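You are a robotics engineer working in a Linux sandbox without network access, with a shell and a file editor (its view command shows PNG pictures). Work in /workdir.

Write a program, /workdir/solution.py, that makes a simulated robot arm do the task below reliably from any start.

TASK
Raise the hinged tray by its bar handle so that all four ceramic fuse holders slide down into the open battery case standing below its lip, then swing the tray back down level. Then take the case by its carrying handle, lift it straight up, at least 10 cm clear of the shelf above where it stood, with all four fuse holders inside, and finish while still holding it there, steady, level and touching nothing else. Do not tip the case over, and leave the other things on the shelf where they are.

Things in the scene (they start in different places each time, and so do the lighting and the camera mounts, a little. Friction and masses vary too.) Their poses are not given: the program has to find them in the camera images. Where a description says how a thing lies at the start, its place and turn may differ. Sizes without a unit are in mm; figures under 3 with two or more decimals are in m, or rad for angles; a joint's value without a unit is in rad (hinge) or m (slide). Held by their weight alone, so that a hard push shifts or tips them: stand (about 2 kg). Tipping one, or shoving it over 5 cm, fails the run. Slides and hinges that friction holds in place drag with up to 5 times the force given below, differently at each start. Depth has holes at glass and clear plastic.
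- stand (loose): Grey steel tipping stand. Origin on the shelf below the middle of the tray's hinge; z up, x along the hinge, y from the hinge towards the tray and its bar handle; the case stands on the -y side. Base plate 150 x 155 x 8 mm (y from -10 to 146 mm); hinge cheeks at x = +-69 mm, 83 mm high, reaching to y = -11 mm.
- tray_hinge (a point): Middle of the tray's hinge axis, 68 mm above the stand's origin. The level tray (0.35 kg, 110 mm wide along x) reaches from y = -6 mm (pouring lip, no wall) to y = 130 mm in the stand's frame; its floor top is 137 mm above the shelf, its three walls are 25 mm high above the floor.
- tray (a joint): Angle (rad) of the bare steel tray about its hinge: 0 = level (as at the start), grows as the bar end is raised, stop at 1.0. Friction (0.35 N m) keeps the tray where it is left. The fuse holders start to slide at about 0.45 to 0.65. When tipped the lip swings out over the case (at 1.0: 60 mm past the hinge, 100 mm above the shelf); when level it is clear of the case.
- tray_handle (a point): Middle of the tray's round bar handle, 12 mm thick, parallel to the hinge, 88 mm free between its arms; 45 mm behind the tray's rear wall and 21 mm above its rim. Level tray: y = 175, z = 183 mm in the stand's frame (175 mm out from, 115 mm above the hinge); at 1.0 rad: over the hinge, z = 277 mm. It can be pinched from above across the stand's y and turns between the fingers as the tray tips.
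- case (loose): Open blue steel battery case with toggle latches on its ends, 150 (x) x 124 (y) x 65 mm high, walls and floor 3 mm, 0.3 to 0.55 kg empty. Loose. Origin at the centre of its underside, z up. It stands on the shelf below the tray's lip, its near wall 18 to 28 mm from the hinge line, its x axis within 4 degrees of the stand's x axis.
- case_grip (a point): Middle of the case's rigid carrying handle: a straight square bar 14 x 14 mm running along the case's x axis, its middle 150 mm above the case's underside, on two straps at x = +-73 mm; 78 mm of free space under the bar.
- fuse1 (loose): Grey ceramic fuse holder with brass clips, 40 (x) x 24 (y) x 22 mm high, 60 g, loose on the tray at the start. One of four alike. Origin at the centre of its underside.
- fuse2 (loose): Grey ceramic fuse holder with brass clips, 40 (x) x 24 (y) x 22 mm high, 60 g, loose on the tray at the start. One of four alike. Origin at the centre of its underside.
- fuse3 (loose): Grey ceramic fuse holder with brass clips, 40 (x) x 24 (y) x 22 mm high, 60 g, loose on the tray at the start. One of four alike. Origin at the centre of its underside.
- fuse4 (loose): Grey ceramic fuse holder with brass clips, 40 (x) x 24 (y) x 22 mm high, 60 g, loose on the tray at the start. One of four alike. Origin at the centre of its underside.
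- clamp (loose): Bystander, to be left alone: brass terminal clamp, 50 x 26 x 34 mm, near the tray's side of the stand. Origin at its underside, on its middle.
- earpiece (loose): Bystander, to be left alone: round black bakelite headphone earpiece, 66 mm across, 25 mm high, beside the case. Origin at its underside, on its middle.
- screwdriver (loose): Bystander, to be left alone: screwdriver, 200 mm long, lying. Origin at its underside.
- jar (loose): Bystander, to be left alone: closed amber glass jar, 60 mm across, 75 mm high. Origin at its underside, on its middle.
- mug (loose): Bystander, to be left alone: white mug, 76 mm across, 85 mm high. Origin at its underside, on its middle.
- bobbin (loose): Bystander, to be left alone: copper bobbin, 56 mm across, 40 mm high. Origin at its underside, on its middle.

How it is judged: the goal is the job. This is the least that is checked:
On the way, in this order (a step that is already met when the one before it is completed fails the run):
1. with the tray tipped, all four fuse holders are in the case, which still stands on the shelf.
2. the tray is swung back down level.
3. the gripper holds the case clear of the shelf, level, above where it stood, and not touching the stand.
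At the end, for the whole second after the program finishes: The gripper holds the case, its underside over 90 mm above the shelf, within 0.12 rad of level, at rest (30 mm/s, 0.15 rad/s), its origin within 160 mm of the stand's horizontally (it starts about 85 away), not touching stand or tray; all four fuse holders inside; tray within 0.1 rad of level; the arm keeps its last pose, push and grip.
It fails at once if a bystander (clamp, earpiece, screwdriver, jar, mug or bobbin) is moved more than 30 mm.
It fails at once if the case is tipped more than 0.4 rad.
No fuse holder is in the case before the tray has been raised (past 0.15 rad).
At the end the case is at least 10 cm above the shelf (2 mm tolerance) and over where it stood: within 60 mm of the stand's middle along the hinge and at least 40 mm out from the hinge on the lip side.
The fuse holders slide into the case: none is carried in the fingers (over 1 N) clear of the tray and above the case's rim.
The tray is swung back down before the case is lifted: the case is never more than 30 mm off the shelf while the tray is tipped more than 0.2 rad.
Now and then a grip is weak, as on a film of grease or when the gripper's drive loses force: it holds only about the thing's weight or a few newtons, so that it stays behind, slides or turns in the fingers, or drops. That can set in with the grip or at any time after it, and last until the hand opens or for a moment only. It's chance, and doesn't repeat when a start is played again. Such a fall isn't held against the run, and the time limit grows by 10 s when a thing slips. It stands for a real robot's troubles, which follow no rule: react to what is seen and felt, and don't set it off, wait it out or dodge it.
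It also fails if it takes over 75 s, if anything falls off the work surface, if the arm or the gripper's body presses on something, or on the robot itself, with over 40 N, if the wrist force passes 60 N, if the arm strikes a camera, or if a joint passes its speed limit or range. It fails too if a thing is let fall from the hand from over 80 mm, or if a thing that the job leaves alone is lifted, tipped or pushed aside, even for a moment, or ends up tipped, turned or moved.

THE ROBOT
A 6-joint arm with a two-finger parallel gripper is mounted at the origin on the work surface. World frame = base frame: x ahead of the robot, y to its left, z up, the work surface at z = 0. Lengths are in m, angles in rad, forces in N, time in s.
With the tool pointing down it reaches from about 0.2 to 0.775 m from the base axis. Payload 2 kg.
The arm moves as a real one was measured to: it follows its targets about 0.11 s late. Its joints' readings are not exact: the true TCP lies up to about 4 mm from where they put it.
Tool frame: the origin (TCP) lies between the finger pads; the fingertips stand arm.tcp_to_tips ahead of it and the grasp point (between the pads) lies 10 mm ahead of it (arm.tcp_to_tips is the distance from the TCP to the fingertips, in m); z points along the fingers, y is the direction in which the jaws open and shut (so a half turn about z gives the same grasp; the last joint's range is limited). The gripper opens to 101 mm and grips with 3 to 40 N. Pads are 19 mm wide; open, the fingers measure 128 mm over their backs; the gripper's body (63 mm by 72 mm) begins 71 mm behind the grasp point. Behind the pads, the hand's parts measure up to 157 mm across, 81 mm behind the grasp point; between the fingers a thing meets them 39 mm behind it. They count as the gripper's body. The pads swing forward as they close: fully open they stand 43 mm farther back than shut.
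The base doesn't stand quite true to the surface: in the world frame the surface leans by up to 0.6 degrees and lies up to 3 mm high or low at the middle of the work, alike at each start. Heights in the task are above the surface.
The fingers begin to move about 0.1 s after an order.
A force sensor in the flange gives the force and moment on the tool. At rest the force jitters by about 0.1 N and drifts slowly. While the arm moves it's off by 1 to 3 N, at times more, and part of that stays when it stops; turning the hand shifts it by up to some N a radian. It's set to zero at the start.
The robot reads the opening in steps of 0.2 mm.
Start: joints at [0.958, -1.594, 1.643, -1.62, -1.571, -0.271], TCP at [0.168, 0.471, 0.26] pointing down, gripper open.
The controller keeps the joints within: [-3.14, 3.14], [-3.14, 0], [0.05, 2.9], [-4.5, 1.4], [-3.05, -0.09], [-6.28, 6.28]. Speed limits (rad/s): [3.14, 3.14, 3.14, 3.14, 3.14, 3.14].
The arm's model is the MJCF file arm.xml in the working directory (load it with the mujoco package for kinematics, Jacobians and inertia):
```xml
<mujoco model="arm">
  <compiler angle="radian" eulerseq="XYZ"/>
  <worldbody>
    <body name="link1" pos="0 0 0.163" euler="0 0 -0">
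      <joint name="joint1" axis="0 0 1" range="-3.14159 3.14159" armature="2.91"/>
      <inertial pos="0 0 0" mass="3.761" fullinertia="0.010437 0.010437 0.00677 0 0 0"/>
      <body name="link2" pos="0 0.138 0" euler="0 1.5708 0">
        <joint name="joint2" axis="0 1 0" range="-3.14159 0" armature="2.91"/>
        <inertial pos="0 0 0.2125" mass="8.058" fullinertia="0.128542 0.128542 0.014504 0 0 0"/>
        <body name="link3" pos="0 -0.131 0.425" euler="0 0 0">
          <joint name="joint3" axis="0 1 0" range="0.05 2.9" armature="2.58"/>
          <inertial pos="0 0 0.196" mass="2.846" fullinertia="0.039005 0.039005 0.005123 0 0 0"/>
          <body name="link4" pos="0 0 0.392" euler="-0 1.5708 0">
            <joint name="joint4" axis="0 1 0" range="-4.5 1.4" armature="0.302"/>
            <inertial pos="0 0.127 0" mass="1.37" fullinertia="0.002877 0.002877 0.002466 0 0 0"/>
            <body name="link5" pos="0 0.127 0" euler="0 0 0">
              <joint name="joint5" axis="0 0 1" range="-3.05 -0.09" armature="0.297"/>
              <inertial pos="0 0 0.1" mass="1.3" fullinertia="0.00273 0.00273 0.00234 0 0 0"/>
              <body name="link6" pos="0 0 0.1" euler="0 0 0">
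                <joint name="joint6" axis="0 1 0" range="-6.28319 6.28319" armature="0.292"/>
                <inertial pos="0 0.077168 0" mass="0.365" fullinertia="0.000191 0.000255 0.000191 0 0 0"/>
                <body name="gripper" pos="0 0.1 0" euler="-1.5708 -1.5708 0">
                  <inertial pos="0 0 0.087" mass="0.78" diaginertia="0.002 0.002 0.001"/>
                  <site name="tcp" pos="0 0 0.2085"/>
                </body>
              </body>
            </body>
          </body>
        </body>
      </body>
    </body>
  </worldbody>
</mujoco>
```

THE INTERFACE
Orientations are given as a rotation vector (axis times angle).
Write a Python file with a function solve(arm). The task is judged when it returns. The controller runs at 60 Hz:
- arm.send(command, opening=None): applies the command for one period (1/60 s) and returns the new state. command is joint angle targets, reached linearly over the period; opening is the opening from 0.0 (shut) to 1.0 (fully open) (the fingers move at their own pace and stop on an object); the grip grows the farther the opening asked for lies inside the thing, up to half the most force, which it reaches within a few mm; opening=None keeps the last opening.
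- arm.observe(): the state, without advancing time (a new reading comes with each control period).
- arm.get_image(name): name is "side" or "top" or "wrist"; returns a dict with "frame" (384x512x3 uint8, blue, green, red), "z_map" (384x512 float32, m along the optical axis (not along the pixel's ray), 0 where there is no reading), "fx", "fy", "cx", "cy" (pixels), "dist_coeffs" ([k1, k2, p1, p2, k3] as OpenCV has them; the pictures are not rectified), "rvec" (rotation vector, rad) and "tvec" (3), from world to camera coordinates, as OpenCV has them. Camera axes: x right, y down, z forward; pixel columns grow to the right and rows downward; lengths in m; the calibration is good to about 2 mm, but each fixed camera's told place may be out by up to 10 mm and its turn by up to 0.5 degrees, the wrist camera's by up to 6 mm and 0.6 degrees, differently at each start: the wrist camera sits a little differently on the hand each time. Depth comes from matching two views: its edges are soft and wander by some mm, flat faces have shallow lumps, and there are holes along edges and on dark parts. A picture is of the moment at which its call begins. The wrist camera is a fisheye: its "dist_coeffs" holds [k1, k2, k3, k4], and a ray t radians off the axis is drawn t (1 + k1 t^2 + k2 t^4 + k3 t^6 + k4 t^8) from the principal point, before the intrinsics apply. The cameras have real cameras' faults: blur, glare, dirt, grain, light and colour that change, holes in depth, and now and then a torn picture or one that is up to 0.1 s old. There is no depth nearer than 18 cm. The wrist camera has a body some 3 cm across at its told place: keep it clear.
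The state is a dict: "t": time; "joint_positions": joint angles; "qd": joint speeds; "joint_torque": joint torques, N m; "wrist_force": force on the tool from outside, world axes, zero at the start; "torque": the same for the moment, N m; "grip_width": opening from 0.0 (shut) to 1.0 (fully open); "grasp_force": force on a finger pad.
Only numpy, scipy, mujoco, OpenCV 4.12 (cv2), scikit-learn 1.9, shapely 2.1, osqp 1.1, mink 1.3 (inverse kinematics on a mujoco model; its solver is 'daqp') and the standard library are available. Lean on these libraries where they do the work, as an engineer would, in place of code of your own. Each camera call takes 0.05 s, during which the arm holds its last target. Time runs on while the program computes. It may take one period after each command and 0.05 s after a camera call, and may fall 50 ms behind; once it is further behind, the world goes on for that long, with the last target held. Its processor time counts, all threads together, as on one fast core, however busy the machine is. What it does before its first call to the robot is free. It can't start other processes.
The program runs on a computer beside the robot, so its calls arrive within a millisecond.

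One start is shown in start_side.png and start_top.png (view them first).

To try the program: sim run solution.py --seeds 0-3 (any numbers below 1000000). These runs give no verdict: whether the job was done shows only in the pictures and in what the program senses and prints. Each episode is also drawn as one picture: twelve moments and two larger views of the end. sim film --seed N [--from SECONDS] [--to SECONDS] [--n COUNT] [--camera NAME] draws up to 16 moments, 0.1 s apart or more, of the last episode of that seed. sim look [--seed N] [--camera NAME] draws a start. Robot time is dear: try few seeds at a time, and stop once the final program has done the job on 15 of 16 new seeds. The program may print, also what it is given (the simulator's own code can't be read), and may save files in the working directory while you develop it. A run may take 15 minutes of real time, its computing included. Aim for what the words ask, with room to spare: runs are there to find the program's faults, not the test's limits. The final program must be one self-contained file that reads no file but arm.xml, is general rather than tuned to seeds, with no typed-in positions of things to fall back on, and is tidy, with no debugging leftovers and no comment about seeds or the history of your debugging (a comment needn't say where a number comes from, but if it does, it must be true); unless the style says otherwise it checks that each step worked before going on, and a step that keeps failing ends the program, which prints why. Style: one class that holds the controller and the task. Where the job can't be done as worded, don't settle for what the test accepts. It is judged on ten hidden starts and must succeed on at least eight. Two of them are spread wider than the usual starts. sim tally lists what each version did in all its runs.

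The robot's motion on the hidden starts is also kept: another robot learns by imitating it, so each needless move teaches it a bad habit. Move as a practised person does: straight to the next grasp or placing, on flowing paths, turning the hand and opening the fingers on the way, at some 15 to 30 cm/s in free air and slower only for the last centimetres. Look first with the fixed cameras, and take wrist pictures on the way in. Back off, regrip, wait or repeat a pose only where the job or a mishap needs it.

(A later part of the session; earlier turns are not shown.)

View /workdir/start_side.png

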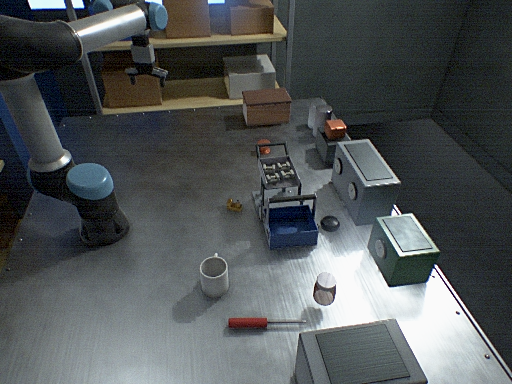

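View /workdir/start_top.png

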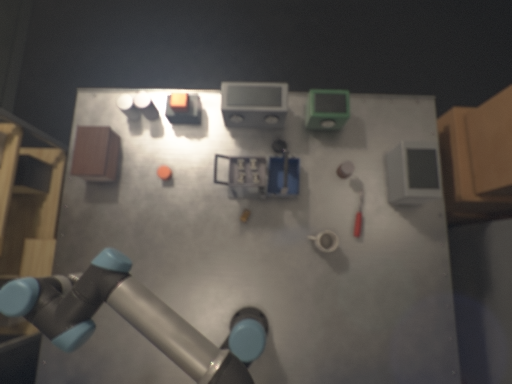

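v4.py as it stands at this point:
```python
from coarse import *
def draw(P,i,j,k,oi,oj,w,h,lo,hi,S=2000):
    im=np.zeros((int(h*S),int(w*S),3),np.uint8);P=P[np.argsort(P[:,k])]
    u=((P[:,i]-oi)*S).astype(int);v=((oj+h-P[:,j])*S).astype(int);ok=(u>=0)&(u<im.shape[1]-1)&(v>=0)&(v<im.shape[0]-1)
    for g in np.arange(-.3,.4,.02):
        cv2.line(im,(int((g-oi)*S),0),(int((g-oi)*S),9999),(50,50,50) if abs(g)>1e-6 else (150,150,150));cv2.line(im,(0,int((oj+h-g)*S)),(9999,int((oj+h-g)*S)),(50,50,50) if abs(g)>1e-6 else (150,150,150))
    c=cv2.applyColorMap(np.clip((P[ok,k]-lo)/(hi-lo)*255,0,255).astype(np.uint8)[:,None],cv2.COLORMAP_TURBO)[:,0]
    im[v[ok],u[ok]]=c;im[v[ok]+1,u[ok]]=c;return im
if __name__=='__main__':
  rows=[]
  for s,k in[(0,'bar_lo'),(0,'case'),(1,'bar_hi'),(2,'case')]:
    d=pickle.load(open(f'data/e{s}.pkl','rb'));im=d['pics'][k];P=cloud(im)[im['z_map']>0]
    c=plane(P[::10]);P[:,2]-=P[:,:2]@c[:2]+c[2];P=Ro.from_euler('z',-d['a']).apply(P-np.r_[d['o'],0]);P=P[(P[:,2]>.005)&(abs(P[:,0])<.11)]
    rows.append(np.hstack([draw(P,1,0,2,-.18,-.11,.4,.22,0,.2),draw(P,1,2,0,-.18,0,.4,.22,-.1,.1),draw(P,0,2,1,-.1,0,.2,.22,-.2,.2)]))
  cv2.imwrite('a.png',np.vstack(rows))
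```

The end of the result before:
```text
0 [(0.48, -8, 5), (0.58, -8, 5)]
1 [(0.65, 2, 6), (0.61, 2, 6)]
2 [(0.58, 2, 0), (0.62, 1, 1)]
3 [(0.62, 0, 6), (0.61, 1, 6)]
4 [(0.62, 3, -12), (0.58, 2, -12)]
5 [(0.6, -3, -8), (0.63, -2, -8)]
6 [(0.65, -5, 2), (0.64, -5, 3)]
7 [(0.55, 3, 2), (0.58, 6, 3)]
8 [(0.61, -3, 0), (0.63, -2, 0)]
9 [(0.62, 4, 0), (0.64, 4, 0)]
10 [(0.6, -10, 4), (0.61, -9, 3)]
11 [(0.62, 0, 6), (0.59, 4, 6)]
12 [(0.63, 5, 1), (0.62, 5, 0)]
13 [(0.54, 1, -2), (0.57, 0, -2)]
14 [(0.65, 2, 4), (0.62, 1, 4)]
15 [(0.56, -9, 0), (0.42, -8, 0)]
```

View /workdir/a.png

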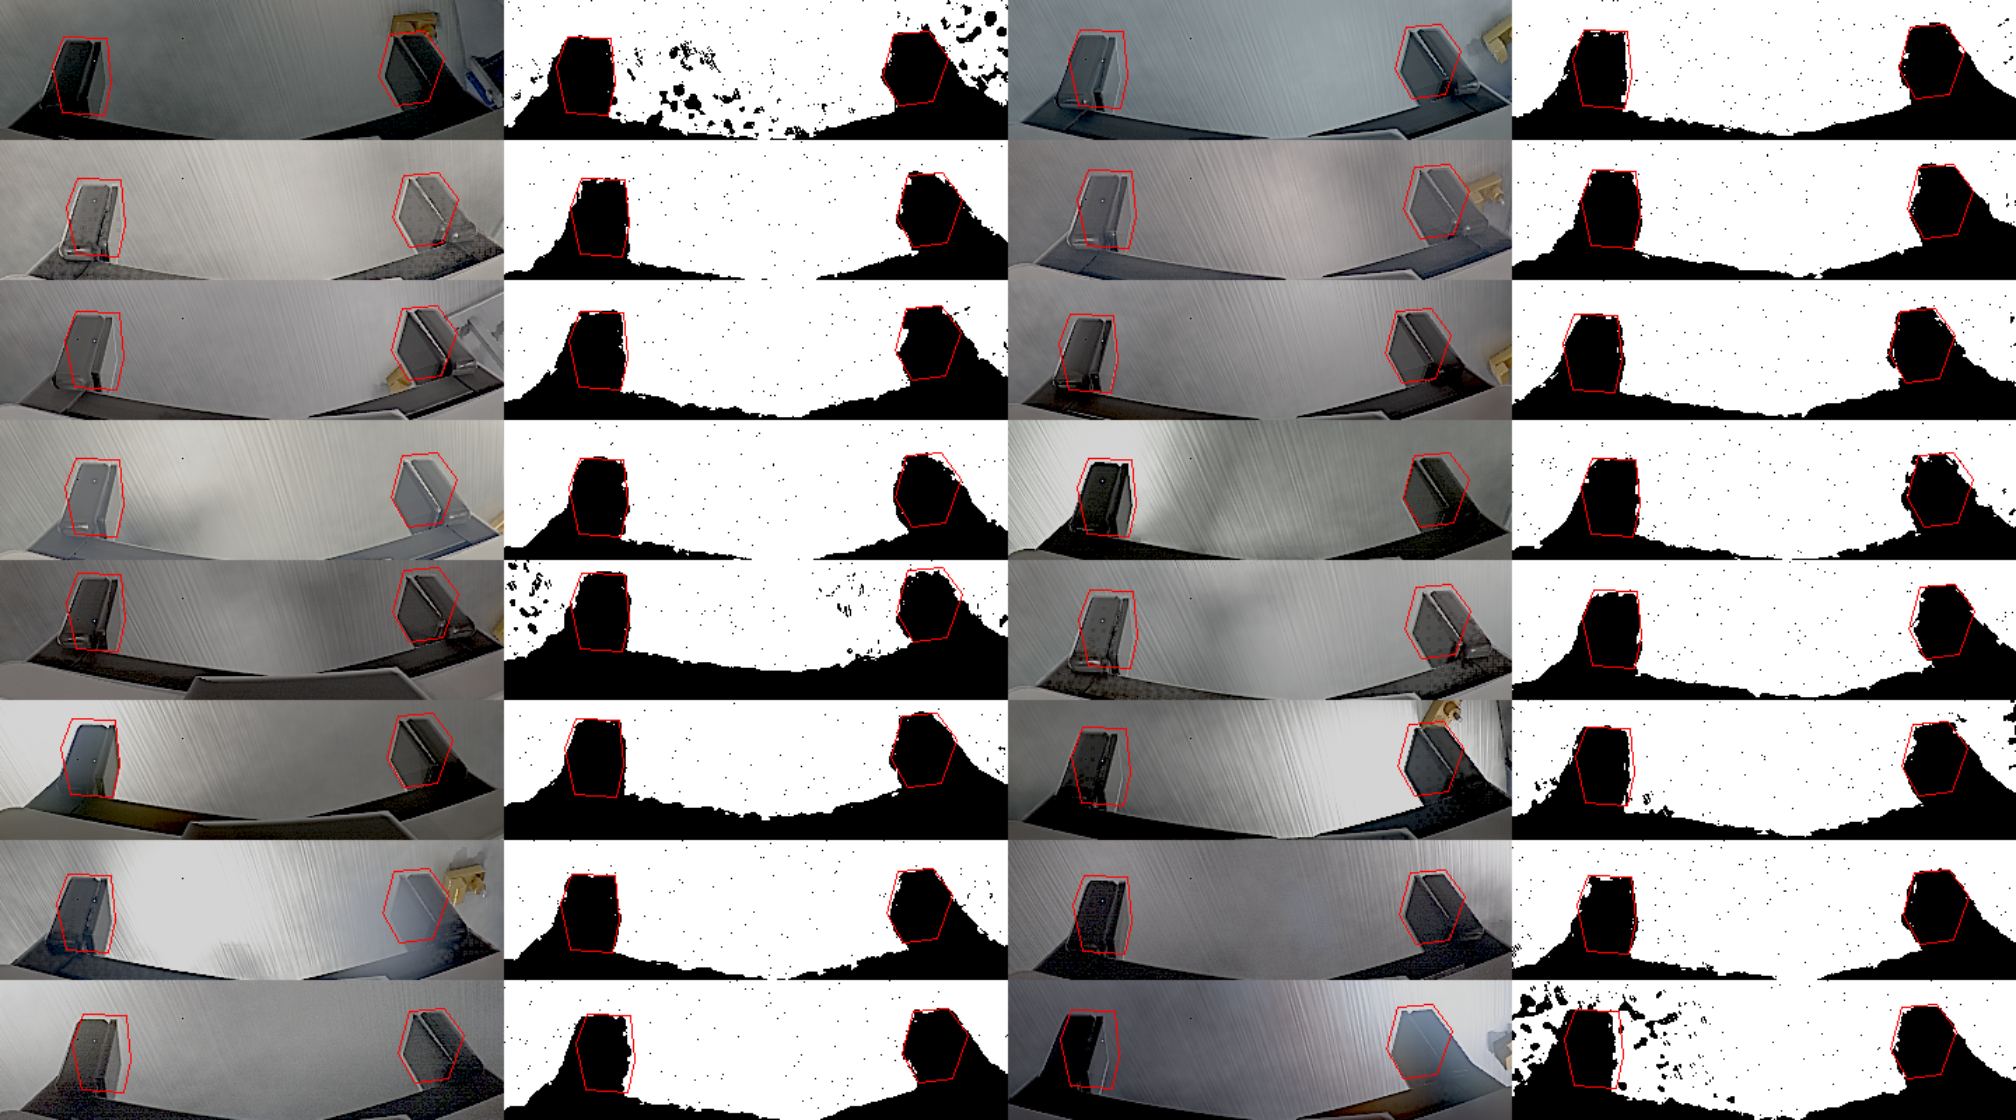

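```bash
cd /workdir; cat >> solution.py <<'E'

MAP_CELL = 0.005            # the top camera's map of things at tray height
MAP_CORNER = np.array([-0.2, -1.0])
MAP_SHAPE = (240, 400)
STENCIL_REACH = 45          # cells


class FusePourer:
    """The controller and the task. A step that keeps failing raises RuntimeError."""

    def __init__(self, arm):
        cv2.setNumThreads(1)
        self.arm = arm
        model = mujoco.MjModel.from_xml_path("arm.xml")
        self.config = mink.Configuration(model)
        self.tcp_task = mink.FrameTask("tcp", "site", position_cost=1.0, orientation_cost=0.3)
        self.limits = [mink.ConfigurationLimit(model),
                       mink.VelocityLimit(model, {f"joint{i}": 2.0 for i in range(1, 7)})]
        self.stencils = [(yaw, self.stand_stencil(yaw)) for yaw in np.radians(range(-180, 180, 6))]
        self.rays = {}
        self.wrist_shift = np.zeros(3)
        self.ground = 0.0
        self.stand = self.case = None
        self.half_turn = 0.0

        self.state = arm.observe()
        self.force = np.zeros(3)
        self.config.update(self.state["joint_positions"])
        tcp = self.config.get_transform_frame_to_world("tcp", "site")
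        self.hand = np.append(tcp.translation(), tcp.rotation().compute_yaw_radians())
        self.hand -= GRASP_AHEAD * UP
        self.opening = 1.0

    # ---- The task ----

    def run(self):
        self.calibrate_wrist_camera()
        self.find_stand()
        self.empty_tray()
        self.lift_case()

    def empty_tray(self):
        """Tip the tray and level it again, until it is seen to be level and empty."""
        pours, slips, holding = 0, 0, False
        tipping = True
        while slips < TRIES:
            if not holding:
                holding = self.grasp(self.tray_grip, self.track_tray, TRAY_BAR_WIDTH)
            if holding and tipping:
                holding = self.swing(POUR_ANGLES[pours])
                if holding:
                    self.wait(0.2)
                    tipping = False
                    pours += 1
            if holding:
                holding = self.swing(0.0)
            if holding:
                points = self.inspect(self.track_tray, "tray")
                if self.stand[4] < LEVEL_TRAY:
                    if self.tray_is_empty(points):
                        self.release()
                        return
                    if pours == len(POUR_ANGLES):
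                        raise RuntimeError("a fuse holder will not slide off the tray")
                    self.report("a fuse holder is still on the tray: tipping it further")
                    tipping = True
                    continue
            self.report("the tray's bar slipped: gripping it again")
            slips += 1
            holding = False
            self.back_off()
            self.inspect(self.search_tray, "tray")
        raise RuntimeError("the tray's bar keeps slipping")

    def lift_case(self):
        """Lift the case, until it is seen to hang high, level and still."""
        self.case = np.r_[self.to_world(CASE_FROM_STAND, self.stand), self.stand[3], 0.0, 0.0]
        for _ in range(TRIES):
            if self.grasp(self.case_grip, self.track_case, CASE_BAR_WIDTH):
                start = self.hand.copy()
                goal = start + LIFT_HEIGHT * UP + self.clearance_from_stand()
                if self.carry(goal) and self.case_hangs_well(start):
                    return
                if self.jaws_span(CASE_BAR_WIDTH):
                    self.set_down(start)
            self.report("the case slipped: gripping it again")
            self.back_off()
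            self.inspect(self.search_case, "case")
        raise RuntimeError("the case keeps slipping")

    def case_hangs_well(self, start):
        self.wait(0.2)
        self.case[:3] += (self.hand - start)[:3]
        self.inspect(self.track_case, "case")
        self.wait(0.2)
        self.inspect(self.track_case, "case")
        return True

    def clearance_from_stand(self):
        """The sideways move, if any, that keeps the rising case off the stand and the lip."""
        corners = self.to_world(np.array([[-0.075, 0.062, 0.0], [0.075, 0.062, 0.0]]), self.case)
        gap = -self.to_local(corners, self.stand)[:, 1].max()
        return -max(0.0, 0.023 - gap) * self.y_axis(self.stand)

    def tray_grip(self):
        bar = HINGE + Rotation.from_euler("x", self.stand[4]).apply(TRAY_BAR)
        return np.append(self.to_world(bar, self.stand), self.stand[3] + self.half_turn)

    def case_grip(self):
        bar = Rotation.from_euler("ZXY", self.case[3:]).apply(CASE_BAR)
        return np.append(self.case[:3] + bar, self.case[3] + self.half_turn)

    def report(self, text):
        print(f"{self.state['t']:5.1f} s: {text}")

    # ---- Motion ----

    def step(self, pose=None):
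        """Run one control period with the hand's target at the pose."""
        if pose is not None:
            self.hand = np.array(pose)
            self.tcp_task.set_target(mink.SE3.from_rotation_and_translation(
                mink.SO3.from_rpy_radians(np.pi, 0.0, pose[3]), (pose + GRASP_AHEAD * UP)[:3]))
            speeds = mink.solve_ik(self.config, [self.tcp_task], DT, "daqp", damping=1e-6,
                                   limits=self.limits)
            self.config.integrate_inplace(speeds, DT)
        self.state = self.arm.send(self.config.q, self.opening)
        self.force += 0.25 * (self.state["wrist_force"] - self.force)

    def wait(self, seconds, until=lambda: False):
        for _ in range(round(seconds / DT)):
            if until():
                return True
            self.step()
        return until()

    @staticmethod
    def progress(length, speed, rise, fall):
        """Distance covered after each period, with smooth ramps of the given durations."""
        shrink = min(1.0, np.sqrt(max(length, 1e-3) / (speed * (rise + fall) / 2)))
        rise, fall, speed = rise * shrink, fall * shrink, speed * shrink
        total = length / speed + (rise + fall) / 2
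        t = np.arange(DT / 2, total, DT)
        ramp = np.minimum(np.minimum(t / rise, (total - t) / fall), 1.0)
        distance = np.cumsum(1 - np.cos(np.pi * ramp))
        return distance * length / distance[-1]

    def path(self, waypoints, speed, rise=0.5, fall=0.9):
        """Poses, one a period, through the waypoints with rounded corners, and the way left."""
        corners = np.array([self.hand, *waypoints])[:, :3]
        legs = np.linalg.norm(np.diff(corners, axis=0), axis=1)
        curve = [corners[:1]]
        for i in range(1, len(legs)):
            before, after = (corners[i + side] - corners[i] for side in (-1, 1))
            before *= min(0.07 / max(legs[i - 1], 1e-6), 0.7 if i == 1 else 0.5)
            after *= min(0.07 / max(legs[i], 1e-6), 0.7 if i == len(legs) - 1 else 0.5)
            bend = BSpline([0, 0, 0, 1, 1, 1], corners[i] + [before, np.zeros(3), after], 2)
            curve.append(bend(np.linspace(0, 1, 30)))
        curve = np.vstack(curve + [corners[-1:]])
        along = np.r_[0.0, np.cumsum(np.linalg.norm(np.diff(curve, axis=0), axis=1))]
        covered = self.progress(along[-1], speed, rise, fall)
        turned = np.minimum(covered / max(along[-1] - 0.07, along[-1] / 2, 1e-6), 1.0)
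        yaw = self.hand[3] + (waypoints[-1][3] - self.hand[3]) * (1 - np.cos(np.pi * turned)) / 2
        poses = np.column_stack([np.interp(covered, along, axis) for axis in curve.T] + [yaw])
        return poses, along[-1] - covered

    def grasp(self, grip, track, width):
        """Go to the pose grip(), which track() corrects on the way in, and pinch the bar there."""
        planned = grip()
        above = planned + HOVER * UP
        waypoints = [above, planned]
        if self.hand[2] < self.ground + 0.21:
            waypoints.insert(0, self.hand + 0.06 * UP)
        elif np.linalg.norm((above - self.hand)[:2]) < 0.08:
            above[2] = max(self.hand[2], planned[2] + 0.05)
        poses, way_left = self.path(waypoints, TRAVEL_SPEED)
        self.opening = JAW_READY
        looks, grounds = list(LOOK_AT), []
        wanted, eased, correction = np.zeros((3, 4))
        for pose, left in zip(poses, way_left):
            if looks and left < looks[0]:
                looks.pop(0)
                if track(self.wrist_points()):
                    # A late picture of a descent shows everything too low: trust the highest.
                    grounds.append(self.ground)
                    self.set_ground(max(grounds))
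                    wanted = grip() - planned
                elif not looks and not grounds:
                    self.wait(0.2)
                    self.inspect(track, "handle")
                    wanted = grip() - planned
            eased += 0.22 * (wanted - eased)
            correction += 0.22 * (eased - correction)
            if left < 0.002:
                self.opening = 0.0
            self.step(pose + correction)
            if self.opening > 0 and self.force[2] > BUMP_FORCE:
                return False
        return self.wait(1.0, lambda: self.holds(width))

    def swing(self, angle):
        """Swing the held tray to the angle, giving way along the radius. False if it slips."""
        out = self.y_axis(self.stand)
        radius = np.linalg.norm(TRAY_BAR)
        level = np.arctan2(TRAY_BAR[2], TRAY_BAR[1])

        def spoke(tilt):
            return np.cos(level + tilt) * out + np.sin(level + tilt) * UP

        first = self.stand[4]
        centre = self.hand - radius * spoke(first)
        arc = radius * (angle - first)
        for covered in self.progress(abs(arc), SWING_SPEED, 0.4, 0.6):
            self.stand[4] = first + np.sign(arc) * covered / radius
            direction = spoke(self.stand[4])
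            pull = self.force @ direction[:3]
            centre += 0.001 * (pull - np.clip(pull, -3.0, 3.0)) * DT * direction
            self.step(centre + radius * direction)
            if not self.jaws_span(TRAY_BAR_WIDTH) or np.linalg.norm(self.force) > 30.0:
                return False
        self.wait(0.1)
        return True

    def carry(self, goal):
        """Take the held case to the goal. False if the grip gives."""
        for pose in self.path([goal], LIFT_SPEED, 0.5, 0.6)[0]:
            self.step(pose)
            if not self.holds(CASE_BAR_WIDTH):
                return False
        return True

    def set_down(self, start):
        """Lower the case to where it was gripped, or until the shelf bears it."""
        for pose in self.path([start], LIFT_SPEED)[0]:
            self.step(pose)
            if self.force[2] > 4.0 or not self.jaws_span(CASE_BAR_WIDTH):
                break

    def release(self):
        self.opening = JAW_READY
        self.wait(0.5, lambda: self.state["grip_width"] > JAW_READY / 2)

    def back_off(self):
        """Let go and rise to where the wrist camera has the handle in range."""
        self.release()
        for pose in self.path([self.hand + 0.05 * UP], LIFT_SPEED, 0.3, 0.3)[0]:
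            self.step(pose)
        self.wait(0.2)

    def jaws_span(self, width):
        return abs(self.state["grip_width"] * JAW_SPAN - width) < 0.005

    def holds(self, width):
        return self.jaws_span(width) and self.state["grasp_force"] > FIRM_GRIP

    # ---- Cameras ----

    @staticmethod
    def intrinsics(image):
        return np.array([[image["fx"], 0, image["cx"]], [0, image["fy"], image["cy"]], [0, 0, 1.0]])

    def cloud(self, name, max_step, shift=0.0):
        """World points of every second pixel, without those on a depth step over max_step."""
        image = self.arm.get_image(name)
        depth = image["z_map"]
        if name not in self.rays:
            v, u = np.mgrid[:depth.shape[0]:2, :depth.shape[1]:2]
            lens = cv2.fisheye if name == "wrist" else cv2
            xy = lens.undistortPoints(np.dstack([u, v]).reshape(-1, 1, 2).astype(float),
                                      self.intrinsics(image), image["dist_coeffs"])
            self.rays[name] = np.dstack([xy.reshape(*u.shape, 2), np.ones(u.shape)])
        kernel = np.ones((3, 3), np.uint8)
        step = cv2.dilate(depth, kernel) - cv2.erode(np.where(depth > 0, depth, np.inf), kernel)
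        good = ((depth > 0) & (step < max_step))[::2, ::2]
        points = self.rays[name][good] * depth[::2, ::2][good, None] + shift
        return (points - image["tvec"]) @ Rotation.from_rotvec(image["rvec"]).as_matrix()

    @staticmethod
    def shelf_plane(points):
        """Slopes along x and y and offset of the shelf in a cloud; None if too little shows."""
        low = points[np.abs(points[:, 2]) < 0.04][::8]
        if len(low) < 100:
            return None
        terms = np.column_stack([low[:, :2], np.ones(len(low))])
        plane = np.array([0.0, 0.0, np.median(low[:, 2])])
        for _ in range(4):
            error = np.abs(terms @ plane - low[:, 2])
            near = error <= 3 * np.median(error)
            plane = np.linalg.lstsq(terms[near], low[near, 2], rcond=None)[0]
        return plane

    def calibrate_wrist_camera(self):
        """Measure the wrist camera's offset from where the open fingertips show in its depth."""
        image = self.arm.get_image("wrist")
        tcp = self.config.get_transform_frame_to_world("tcp", "site")
        tip = self.arm.tcp_to_tips - 0.043
        fingers = np.zeros(image["z_map"].shape, np.uint8)
        for side in (-1, 1):
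            box = itertools.product((-0.0095, 0.0095), (side * 0.0495, side * 0.064), (tip, tip - 0.017))
            corners = np.array([tcp.apply(np.array(corner)) for corner in box])
            pixels = cv2.fisheye.projectPoints(corners[:, None], image["rvec"], image["tvec"],
                                               self.intrinsics(image), image["dist_coeffs"])[0]
            cv2.fillConvexPoly(fingers, cv2.convexHull(np.round(pixels).astype(np.int32)), 1)
        outline = (2.0 * fingers - 1) * cv2.dilate(fingers, np.ones((21, 21), np.uint8))
        u, v, width, _ = cv2.boundingRect(fingers)
        stencil = outline[v - 10:v + 18, u - 10:u + width + 10]
        play = 20
        near = image["z_map"][v - 10 - play:v + 18 + play, u - 10 - play:u + width + 10 + play] < 0.2
        match = cv2.matchTemplate(near.astype(np.float32), stencil.astype(np.float32),
                                  cv2.TM_CCOEFF_NORMED)
        _, score, _, place = cv2.minMaxLoc(match)
        if score > 0.35:
            depth = (Rotation.from_rotvec(image["rvec"]).apply(corners) + image["tvec"])[:, 2].max()
            self.wrist_shift[:2] = (play - np.array(place)) * depth / image["fx"]

    def wrist_points(self):
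        """The wrist camera's cloud, turned about the hand so that the shelf is level."""
        points = self.cloud("wrist", 0.008, self.wrist_shift)
        plane = self.shelf_plane(points)
        if plane is None:
            return points[:0]
        turn = Rotation.from_rotvec([-plane[1], plane[0], 0.0]).as_matrix()
        under = plane[:2] @ self.hand[:2] + plane[2]
        self.set_ground(under)
        points = (points - self.hand[:3]) @ turn.T + self.hand[:3]
        return points[points[:, 2] > under + 0.012]

    def set_ground(self, height):
        self.stand[2] = height
        if self.case is not None:
            self.case[2] += height - self.ground
        self.ground = height

    def inspect(self, track, name):
        """Take wrist pictures from where the hand is until track() accepts one; give its points."""
        for _ in range(6):
            points = self.wrist_points()
            if track(points):
                return points
            self.step()
        raise RuntimeError(f"the wrist camera cannot make out the {name}")

    # ---- Finding the stand from above ----

    @staticmethod
    def stand_stencil(yaw):
        """Weights for a map of things at tray height: for the tray and both bars, against the gaps."""
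        axis = np.arange(-STENCIL_REACH, STENCIL_REACH + 1) * MAP_CELL
        east, north = np.meshgrid(axis, axis, indexing="ij")
        x = np.cos(yaw) * east + np.sin(yaw) * north
        y = np.cos(yaw) * north - np.sin(yaw) * east
        stencil = np.zeros(x.shape, np.float32)
        for half_width, y_from, y_to, weight in [
                (0.095, -0.140, 0.205, -1), (0.060, -0.012, 0.188, 0), (0.082, -0.102, -0.068, 0),
                (0.035, 0.142, 0.162, -1), (0.053, -0.004, 0.128, 1), (0.050, 0.169, 0.181, 2),
                (0.073, -0.093, -0.077, 2)]:
            stencil[(np.abs(x) <= half_width) & (y >= y_from) & (y <= y_to)] = weight
        return stencil / stencil[stencil > 0].sum()

    def find_stand(self):
        for name in ("top", "top", "side", "top", "side"):
            points = self.cloud(name, np.inf)
            points = points[(points[:, 0] > 0) & (np.hypot(points[:, 0], points[:, 1]) < 0.95)]
            plane = self.shelf_plane(points)
            if plane is None:
                continue
            height = points[:, 2] - points[:, :2] @ plane[:2] - plane[2]
            cells = (points[(height > 0.115) & (height < 0.2), :2] - MAP_CORNER) / MAP_CELL
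            raised = np.zeros(MAP_SHAPE, np.float32)
            raised[tuple(np.round(cells).astype(int).T)] = 1
            raised = cv2.morphologyEx(raised, cv2.MORPH_CLOSE, np.ones((2, 2), np.uint8))
            matches = [(*cv2.minMaxLoc(cv2.matchTemplate(raised, stencil, cv2.TM_CCORR))[1::2], yaw)
                       for yaw, stencil in self.stencils]
            score, place, yaw = max(matches)
            if score > 0.6:
                origin = (np.array(place[::-1]) + STENCIL_REACH) * MAP_CELL + MAP_CORNER
                self.stand = np.r_[origin, self.ground, yaw, 0.0]
                # Of the two equal grasps, take the one that has the camera on the far side.
                self.half_turn = np.pi * round((np.arctan2(origin[1], origin[0]) - yaw) / np.pi)
                return
        raise RuntimeError("the fixed cameras cannot find the stand")
E
cat > tail.py <<'E'

    # ---- Fitting the models to the wrist camera's cloud ----

    @staticmethod
    def y_axis(pose):
        return np.array([-np.sin(pose[3]), np.cos(pose[3]), 0.0, 0.0])

    @staticmethod
    def to_world(points, pose):
        return Rotation.from_rotvec([0.0, 0.0, pose[3]]).apply(points) + pose[:3]

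    @staticmethod
    def to_local(points, pose):
        return (points - pose[:3]) @ Rotation.from_rotvec([0.0, 0.0, pose[3]]).as_matrix()

    def in_tray(self, points, stand):
        tilt = Rotation.from_rotvec([stand[4], 0.0, 0.0]).as_matrix()
        return (self.to_local(points, stand) - HINGE) @ tilt

    @staticmethod
    def in_case(points, case):
        return (points - case[:3]) @ Rotation.from_euler("ZXY", case[3:]).as_matrix()

    @staticmethod
    def box_distance(points, boxes):
        """Signed distance of each point from the nearest box."""
        beyond = np.abs(points.T[:, None] - boxes[:, 0].T[..., None]) - boxes[:, 1].T[..., None]
        outside = np.sqrt((np.maximum(beyond, 0) ** 2).sum(axis=0))
        return (outside + np.minimum(beyond.max(axis=0), 0)).min(axis=0)

    def tray_distance(self, points, stand):
        local = self.in_tray(points, stand)
        distance = self.box_distance(local, TRAY_BOXES)
        for end, other in TRAY_RODS:
            rod = other - end
            foot = end + np.clip((local - end) @ rod / (rod @ rod), 0, 1)[:, None] * rod
            distance = np.minimum(distance, np.linalg.norm(local - foot, axis=1) - ROD_RADIUS)
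        return distance

    def case_distance(self, points, case):
        return self.box_distance(self.in_case(points, case), CASE_BOXES)

    @staticmethod
    def thin(points, count):
        return points[::max(1, len(points) // count)]

    def fit(self, points, distance, pose, free):
        """The pose, changed in its free entries, that fits the points best; None if none does."""
        points = self.thin(points, 3000)
        pose = pose.copy()

        def residuals(values, near):
            pose[free] = values
            return distance(near, pose)

        for reach, scale in ((0.03, 0.005), (0.008, 0.0015)):
            near = self.thin(points[distance(points, pose) < reach], 400)
            if len(near) < 100:
                return None
            pose[free] = least_squares(
                residuals, pose[free], args=(near,), loss="cauchy", f_scale=scale, max_nfev=12,
                ftol=1e-3, x_scale=np.where(np.array(free) < 3, 0.01, 0.1)).x
        self.quality = np.mean(np.abs(distance(near, pose)) < 0.0025)
        return pose if self.quality > 0.5 else None

    def best_guess(self, points, distance, guesses):
        points = self.thin(points, 1000)
        return max(guesses, key=lambda guess: np.sum(distance(points, guess) < 0.006))

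    def track_tray(self, points):
        stand = self.fit(points, self.tray_distance, self.stand, [0, 1, 3, 4])
        if stand is not None:
            self.stand = stand
        return stand is not None

    def track_case(self, points):
        case = self.fit(points, self.case_distance, self.case, [0, 1, 2, 3, 4, 5])
        if case is not None:
            self.case = case
        return case is not None

    def search_tray(self, points):
        guesses = [np.append(self.stand[:4], angle) for angle in np.linspace(0.0, 1.0, 21)]
        self.stand = self.best_guess(points, self.tray_distance, guesses)
        return self.track_tray(points)

    def search_case(self, points):
        shifts = np.linspace(-0.03, 0.03, 5)
        guesses = [np.r_[self.case[:2] + (dx, dy), self.ground, self.case[3] + turn, 0.0, 0.0]
                   for dx, dy, turn in itertools.product(shifts, shifts, (-0.25, 0.0, 0.25))]
        self.case = self.best_guess(points, self.case_distance, guesses)
        return self.track_case(points)

    @staticmethod
    def area(points):
        """The area that the points cover, seen from above."""
        return len(np.unique(np.floor(points[:, :2] / 0.004), axis=0)) * 0.004 ** 2

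    def tray_is_empty(self, points):
        local = self.in_tray(points, self.stand)
        x, y, height = local[:, 0], local[:, 1], local[:, 2] - TRAY_FLOOR
        on_floor = (np.abs(x) < 0.043) & (y > -0.02) & (y < 0.115) & (height > 0.008) & (height < 0.045)
        self.left = self.area(local[on_floor])
        return self.left < 250e-6


def solve(arm):
    robot = FusePourer(arm)
    try:
        robot.run()
    except RuntimeError as failure:
        robot.report(f"stopped: {failure}")
    else:
        robot.report("done: holding the case with the fuse holders")
E
cat tail.py >> solution.py; rm tail.py
cat > dev.py <<'E'
import sys,time,pickle;sys.path.insert(0,'/workdir')
import numpy as np
import solution as S
class Rec:
    def __init__(s,arm): s.a=arm;s.tcp_to_tips=arm.tcp_to_tips;s.log=[];s.pics=[];s.r=None;s.hook=None
    def observe(s): return s.a.observe()
    def send(s,q,o=None):
        if s.hook:o=s.hook(s,o)
        st=s.a.send(q,o);s.log.append((s.r.hand.copy(),o,st,s.r.phase));return st
    def get_image(s,n):
        st=s.a.observe();im=s.a.get_image(n);s.pics.append(dict(n=n,im=im,st=st,hand=s.r.hand.copy(),phase=s.r.phase,stand=None if s.r.stand is None else s.r.stand.copy(),case=None if s.r.case is None else s.r.case.copy(),shift=s.r.wrist_shift.copy()));return im
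class Dev(S.FusePourer):
    phase=''
    def fit(s,p,d,pose,free):
        t=time.process_time();r=super().fit(p,d,pose,free)
        s.report(f"fit {d.__name__[:4]} {None if r is None else r.round(4)} d {None if r is None else ((r-pose)*1000).round().astype(int)} q {getattr(s,'quality',0):.2f} {1000*(time.process_time()-t):.0f}ms");return r
for n in['grasp','swing','carry','set_down','back_off','case_hangs_well','tray_is_empty','release']:
    def mk(n):
        def f(s,*a,**k):
            s.phase=n;i=len(s.arm.log);r=getattr(S.FusePourer,n)(s,*a,**k);F=np.array([l[2]['wrist_force'] for l in s.arm.log[i:]] or [[0,0,0]])
            s.report(f"{n} -> {r} Fmax {np.linalg.norm(F,axis=1).max():.1f} F {s.force.round(1)} w {s.state['grip_width']*101:.1f} g {s.state['grasp_force']:.1f}");return r
        return f
    setattr(Dev,n,mk(n))
def solve(arm,hook=None):
    a=Rec(arm);r=Dev(a);a.r=r;a.hook=hook
    try: r.run();r.report('DONE')
    except RuntimeError as e: r.report(f'STOP {e}')
    finally: pickle.dump(dict(log=a.log,pics=a.pics),open('data/r_%d.pkl'%time.time_ns(),'wb'))
E
cat > off.py <<'E'
import pickle,numpy as np,time,dev
class Fake:
    tcp_to_tips=.025
    def __init__(s,st): s.st=st
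    def observe(s): return s.st
    def get_image(s,n): return s.im[n] if n in s.im else s.im
if __name__=='__main__':
  for e,sd in[(0,0),(1,1),(2,12)]:
    d=pickle.load(open(f'data/s{sd}.pkl','rb'));E=pickle.load(open(f'data/e{e}.pkl','rb'))
    a=Fake(d['s']);r=dev.Dev(a);a.im={k:d[k][0] for k in['top','side','wrist']};t=time.process_time()
    r.calibrate_wrist_camera();r.find_stand();print(r.wrist_shift,r.stand,time.process_time()-t);s0=r.stand.copy()
    for k in['bar_hi','bar_lo','mid']:
        r.stand=s0+[.015,-.015,0,.06,0];a.im=E['pics'][k];r.hand=r.tray_grip()+[0,0,.05,0];t=time.process_time();P=r.wrist_points();r.track_tray(P);r.arm.log=[];r.tray_is_empty(P);print(r.left,time.process_time()-t)
    for k in['mid','case']:
        r.case=np.r_[r.to_world(dev.S.CASE_FROM_STAND,r.stand),r.stand[3],0,0];a.im=E['pics'][k];r.hand=r.case_grip();r.track_case(r.wrist_points())
E
OMP_NUM_THREADS=1 python off.py | grep -v empty
```

```text
[ 0.00384563 -0.00240352  0.        ] [0.46       0.185      0.         0.10471976 0.        ] 0.087567171
  0.0 s: fit tray None d None q 0.00 4ms
0.0 0.014892429999999957
  0.0 s: fit tray None d None q 0.00 2ms
0.0 0.009174309999999908
  0.0 s: fit tray None d None q 0.00 2ms
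0.0 0.009036155999999962
  0.0 s: fit case [ 0.5232  0.0475 -0.0008 -0.1987 -0.0518  0.025 ] d [  34  -39   -7 -363  -52   25] q 0.66 55ms
  0.0 s: fit case [ 0.5428  0.0443  0.003  -0.5864  0.1106 -0.0241] d [  54  -42   -4 -751  111  -24] q 0.67 70ms
[-0.00096138 -0.00288413  0.        ] [ 0.46       -0.04        0.         -0.62831853  0.        ] 0.07921538999999989
  0.0 s: fit tray None d None q 0.00 4ms
0.0 0.01432270999999985
  0.0 s: fit tray None d None q 0.00 3ms
0.0 0.009834848999999979
  0.0 s: fit tray [ 0.5463 -0.0881  0.0035  0.1435 -0.1197] d [  71  -33    0  712 -120] q 0.83 32ms
0.0 0.039155690000000076
  0.0 s: fit case None d None q 0.83 2ms
  0.0 s: fit case None d None q 0.83 3ms
[-0.00240359 -0.00048072  0.        ] [ 0.605       0.135       0.         -0.31415927  0.        ] 0.07948172699999989
  0.0 s: fit tray None d None q 0.00 4ms
0.0 0.014698807999999897
  0.0 s: fit tray None d None q 0.00 4ms
0.0 0.011226670000000105
  0.0 s: fit tray [ 0.5863  0.0624  0.009  -0.1296  0.0214] d [-34 -58   0 125  21] q 0.74 47ms
0.0007999999999999999 0.05408156799999997
  0.0 s: fit case [ 0.5479 -0.0378  0.0263  0.1126 -0.0966 -0.0324] d [-27 -16  18 242 -97 -32] q 1.00 39ms
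  0.0 s: fit case None d None q 1.00 3ms
```

```bash
cd /workdir; sed -i 's/\[(0,0),(1,1),(2,12)\]/[(0,1),(1,0),(2,13)]/' off.py; OMP_NUM_THREADS=1 python off.py | grep -v empty
```

```text
[-0.00096138 -0.00288413  0.        ] [ 0.46       -0.04        0.         -0.62831853  0.        ] 0.13213107200000007
  0.0 s: fit tray [ 0.446  -0.0467  0.0067 -0.6472  0.0277] d [-29   8   0 -79  28] q 0.83 51ms
0.0033599999999999997 0.06578312399999997
  0.0 s: fit tray [ 0.448  -0.0442  0.0065 -0.6278  0.0477] d [-27  11   0 -60  48] q 0.77 53ms
0.003392 0.06189422900000008
  0.0 s: fit tray [ 0.445  -0.0522  0.0072 -0.6     0.0289] d [-30   3   0 -32  29] q 0.91 52ms
0.0036799999999999997 0.06079006100000006
  0.0 s: fit case [ 0.4087 -0.1142  0.0044 -0.5786  0.0285  0.0027] d [12  8 -1 21 28  3] q 0.99 46ms
  0.0 s: fit case [ 0.4088 -0.1165  0.0052 -0.6012  0.028  -0.0028] d [12  6 -1 -1 28 -3] q 0.97 120ms
[ 0.00384563 -0.00240352  0.        ] [0.46       0.185      0.         0.10471976 0.        ] 0.08181043700000012
  0.0 s: fit tray [0.4691 0.1701 0.0023 0.1525 0.0052] d [ -6   0   0 -12   5] q 0.88 33ms
0.0036479999999999998 0.0448187149999999
  0.0 s: fit tray [0.4682 0.17   0.0025 0.178  0.0388] d [-7  0  0 13 39] q 0.80 67ms
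0.0036 0.07516499799999998
  0.0 s: fit tray [0.4677 0.1672 0.0023 0.1633 0.0024] d [-7 -3  0 -1  2] q 0.96 46ms
0.0038239999999999997 0.0550995390000002
  0.0 s: fit case [0.4749 0.0841 0.0031 0.1409 0.0196 0.0085] d [ -7   1   0 -22  20   8] q 0.98 56ms
  0.0 s: fit case [0.4753 0.0842 0.0032 0.1407 0.0272 0.    ] d [ -6   1   0 -23  27   0] q 0.99 86ms
[-0.00048069  0.00096139  0.        ] [0.51       0.175      0.         0.10471976 0.        ] 0.07782199700000003
  0.0 s: fit tray [0.5124 0.1667 0.0084 0.1445 0.0383] d [-13   7   0 -20  38] q 0.83 56ms
0.0034879999999999998 0.06647293700000012
  0.0 s: fit tray [0.5094 0.1717 0.0082 0.1693 0.0554] d [-16  12   0   5  55] q 0.77 48ms
0.003472 0.055290942999999926
  0.0 s: fit tray [0.5121 0.1629 0.0082 0.1541 0.0334] d [-13   3   0 -11  33] q 0.92 46ms
0.0035359999999999996 0.05455404500000016
  0.0 s: fit case [ 0.5245  0.0806  0.0077  0.1164  0.0115 -0.002 ] d [ -1   2  -1 -38  12  -2] q 0.99 87ms
  0.0 s: fit case [ 0.5254  0.0803  0.008   0.1108  0.0251 -0.0014] d [  0   1  -1 -43  25  -1] q 0.99 124ms
```

```bash
cd /workdir; python - <<'E'
s=open('solution.py').read()
s=s.replace('''        for reach, scale in ((0.03, 0.005), (0.008, 0.0015)):''','''        def cauchy(z):
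            """Cauchy loss with its curvature left out, which takes far fewer steps."""
            return np.array([np.log1p(z), 1 / (1 + z), np.zeros_like(z)])

        for reach, scale in ((0.03, 0.004), (0.008, 0.001)):''').replace('loss="cauchy", f_scale=scale, max_nfev=12','loss=cauchy, f_scale=scale, max_nfev=8')
open('solution.py','w').write(s)
E
cat >> off.py <<'E'
  from v4 import draw
  import cv2
  rows=[]
  for e in range(2):
    E=pickle.load(open(f'data/e{e}.pkl','rb'));r.rays={};r.stand=np.r_[E['o'],0,E['a'],0];r.case=None;r.hand=r.tray_grip()+[0,0,.05,0];a.im=E['pics']['bar_lo'];P=r.wrist_points();r.track_tray(P);P=r.in_tray(P,r.stand)+[0,0,.068];P=P[abs(P[:,0])<.1]
    rows.append(np.hstack([draw(P,1,0,2,-.18,-.11,.4,.22,0,.2),draw(P,1,2,0,-.18,0,.4,.22,-.1,.1),draw(P,0,2,1,-.1,0,.2,.22,-.2,.2)]))
    r.case=np.r_[r.to_world(dev.S.CASE_FROM_STAND,r.stand),r.stand[3],0,0];a.im=E['pics']['case'];r.hand=r.case_grip();P=r.wrist_points();r.track_case(P);P=r.in_case(P,r.case);P=P[abs(P[:,0])<.1]
    rows.append(np.hstack([draw(P,1,0,2,-.18,-.11,.4,.22,0,.2),draw(P,1,2,0,-.18,0,.4,.22,-.1,.1),draw(P,0,2,1,-.1,0,.2,.22,-.2,.2)]))
  cv2.imwrite('a.png',np.vstack(rows))
E
OMP_NUM_THREADS=1 python off.py | grep fit
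```

View /workdir/a.png

```text
  0.0 s: fit tray [ 0.4566 -0.0489  0.0067 -0.5876  0.0335] d [-18   6   0 -19  34] q 0.72 54ms
  0.0 s: fit tray [ 0.4611 -0.0497  0.0065 -0.5963  0.0508] d [-14   5   0 -28  51] q 0.62 53ms
  0.0 s: fit tray [ 0.4464 -0.0517  0.0072 -0.6197  0.0281] d [-29   3   0 -51  28] q 0.88 50ms
  0.0 s: fit case [ 0.4075 -0.116   0.0044 -0.5773  0.0146  0.0028] d [10  5 -1 42 15  3] q 0.99 55ms
  0.0 s: fit case [ 0.4087 -0.1164  0.0052 -0.6     0.0298 -0.0029] d [12  4 -1 20 30 -3] q 0.97 104ms
  0.0 s: fit tray [0.469  0.1699 0.0023 0.1561 0.0049] d [-6  0  0 -9  5] q 0.88 48ms
  0.0 s: fit tray [0.468  0.1684 0.0025 0.1627 0.005 ] d [-7 -2  0 -2  5] q 0.90 51ms
  0.0 s: fit tray [0.4679 0.1674 0.0023 0.161  0.0027] d [-7 -3  0 -4  3] q 0.94 50ms
  0.0 s: fit case [ 0.4781  0.0827  0.0031  0.1488  0.0067 -0.0016] d [ -3  -1   0 -12   7  -2] q 0.98 46ms
  0.0 s: fit case [ 0.4777  0.0847  0.0033  0.1376  0.0294 -0.0012] d [ -4   1   0 -23  29  -1] q 0.99 92ms
  0.0 s: fit tray [0.5127 0.167  0.0084 0.1448 0.0384] d [-12   7   0 -20  38] q 0.83 57ms
  0.0 s: fit tray [0.5113 0.1694 0.0082 0.1576 0.0516] d [-14   9   0  -7  52] q 0.79 72ms
  0.0 s: fit tray [0.512  0.1621 0.0082 0.1455 0.0296] d [-13   2   0 -19  30] q 0.92 50ms
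  0.0 s: fit case [0.5233 0.08   0.0077 0.1193 0.0087 0.0007] d [ -1   2  -1 -26   9   1] q 0.99 84ms
  0.0 s: fit case [ 0.5252  0.0817  0.0081  0.1129  0.0361 -0.0015] d [  1   4  -1 -33  36  -1] q 0.99 133ms
  0.0 s: fit tray [ 0.4458 -0.0405  0.0079 -0.6495  0.0333] d [ -6   7   0 -39  33] q 0.78 44ms
  0.0 s: fit case [ 0.4068 -0.1129  0.0069 -0.6017  0.0413 -0.0014] d [12 -5 -1 48 41 -1] q 0.96 100ms
  0.0 s: fit tray [0.4631 0.1727 0.0039 0.152  0.0033] d [ 5 -7  0 65  3] q 0.89 47ms
  0.0 s: fit case [ 0.4742  0.0888  0.0046  0.1377  0.0295 -0.0012] d [ -2   0   0 -14  30  -1] q 0.99 89ms
```

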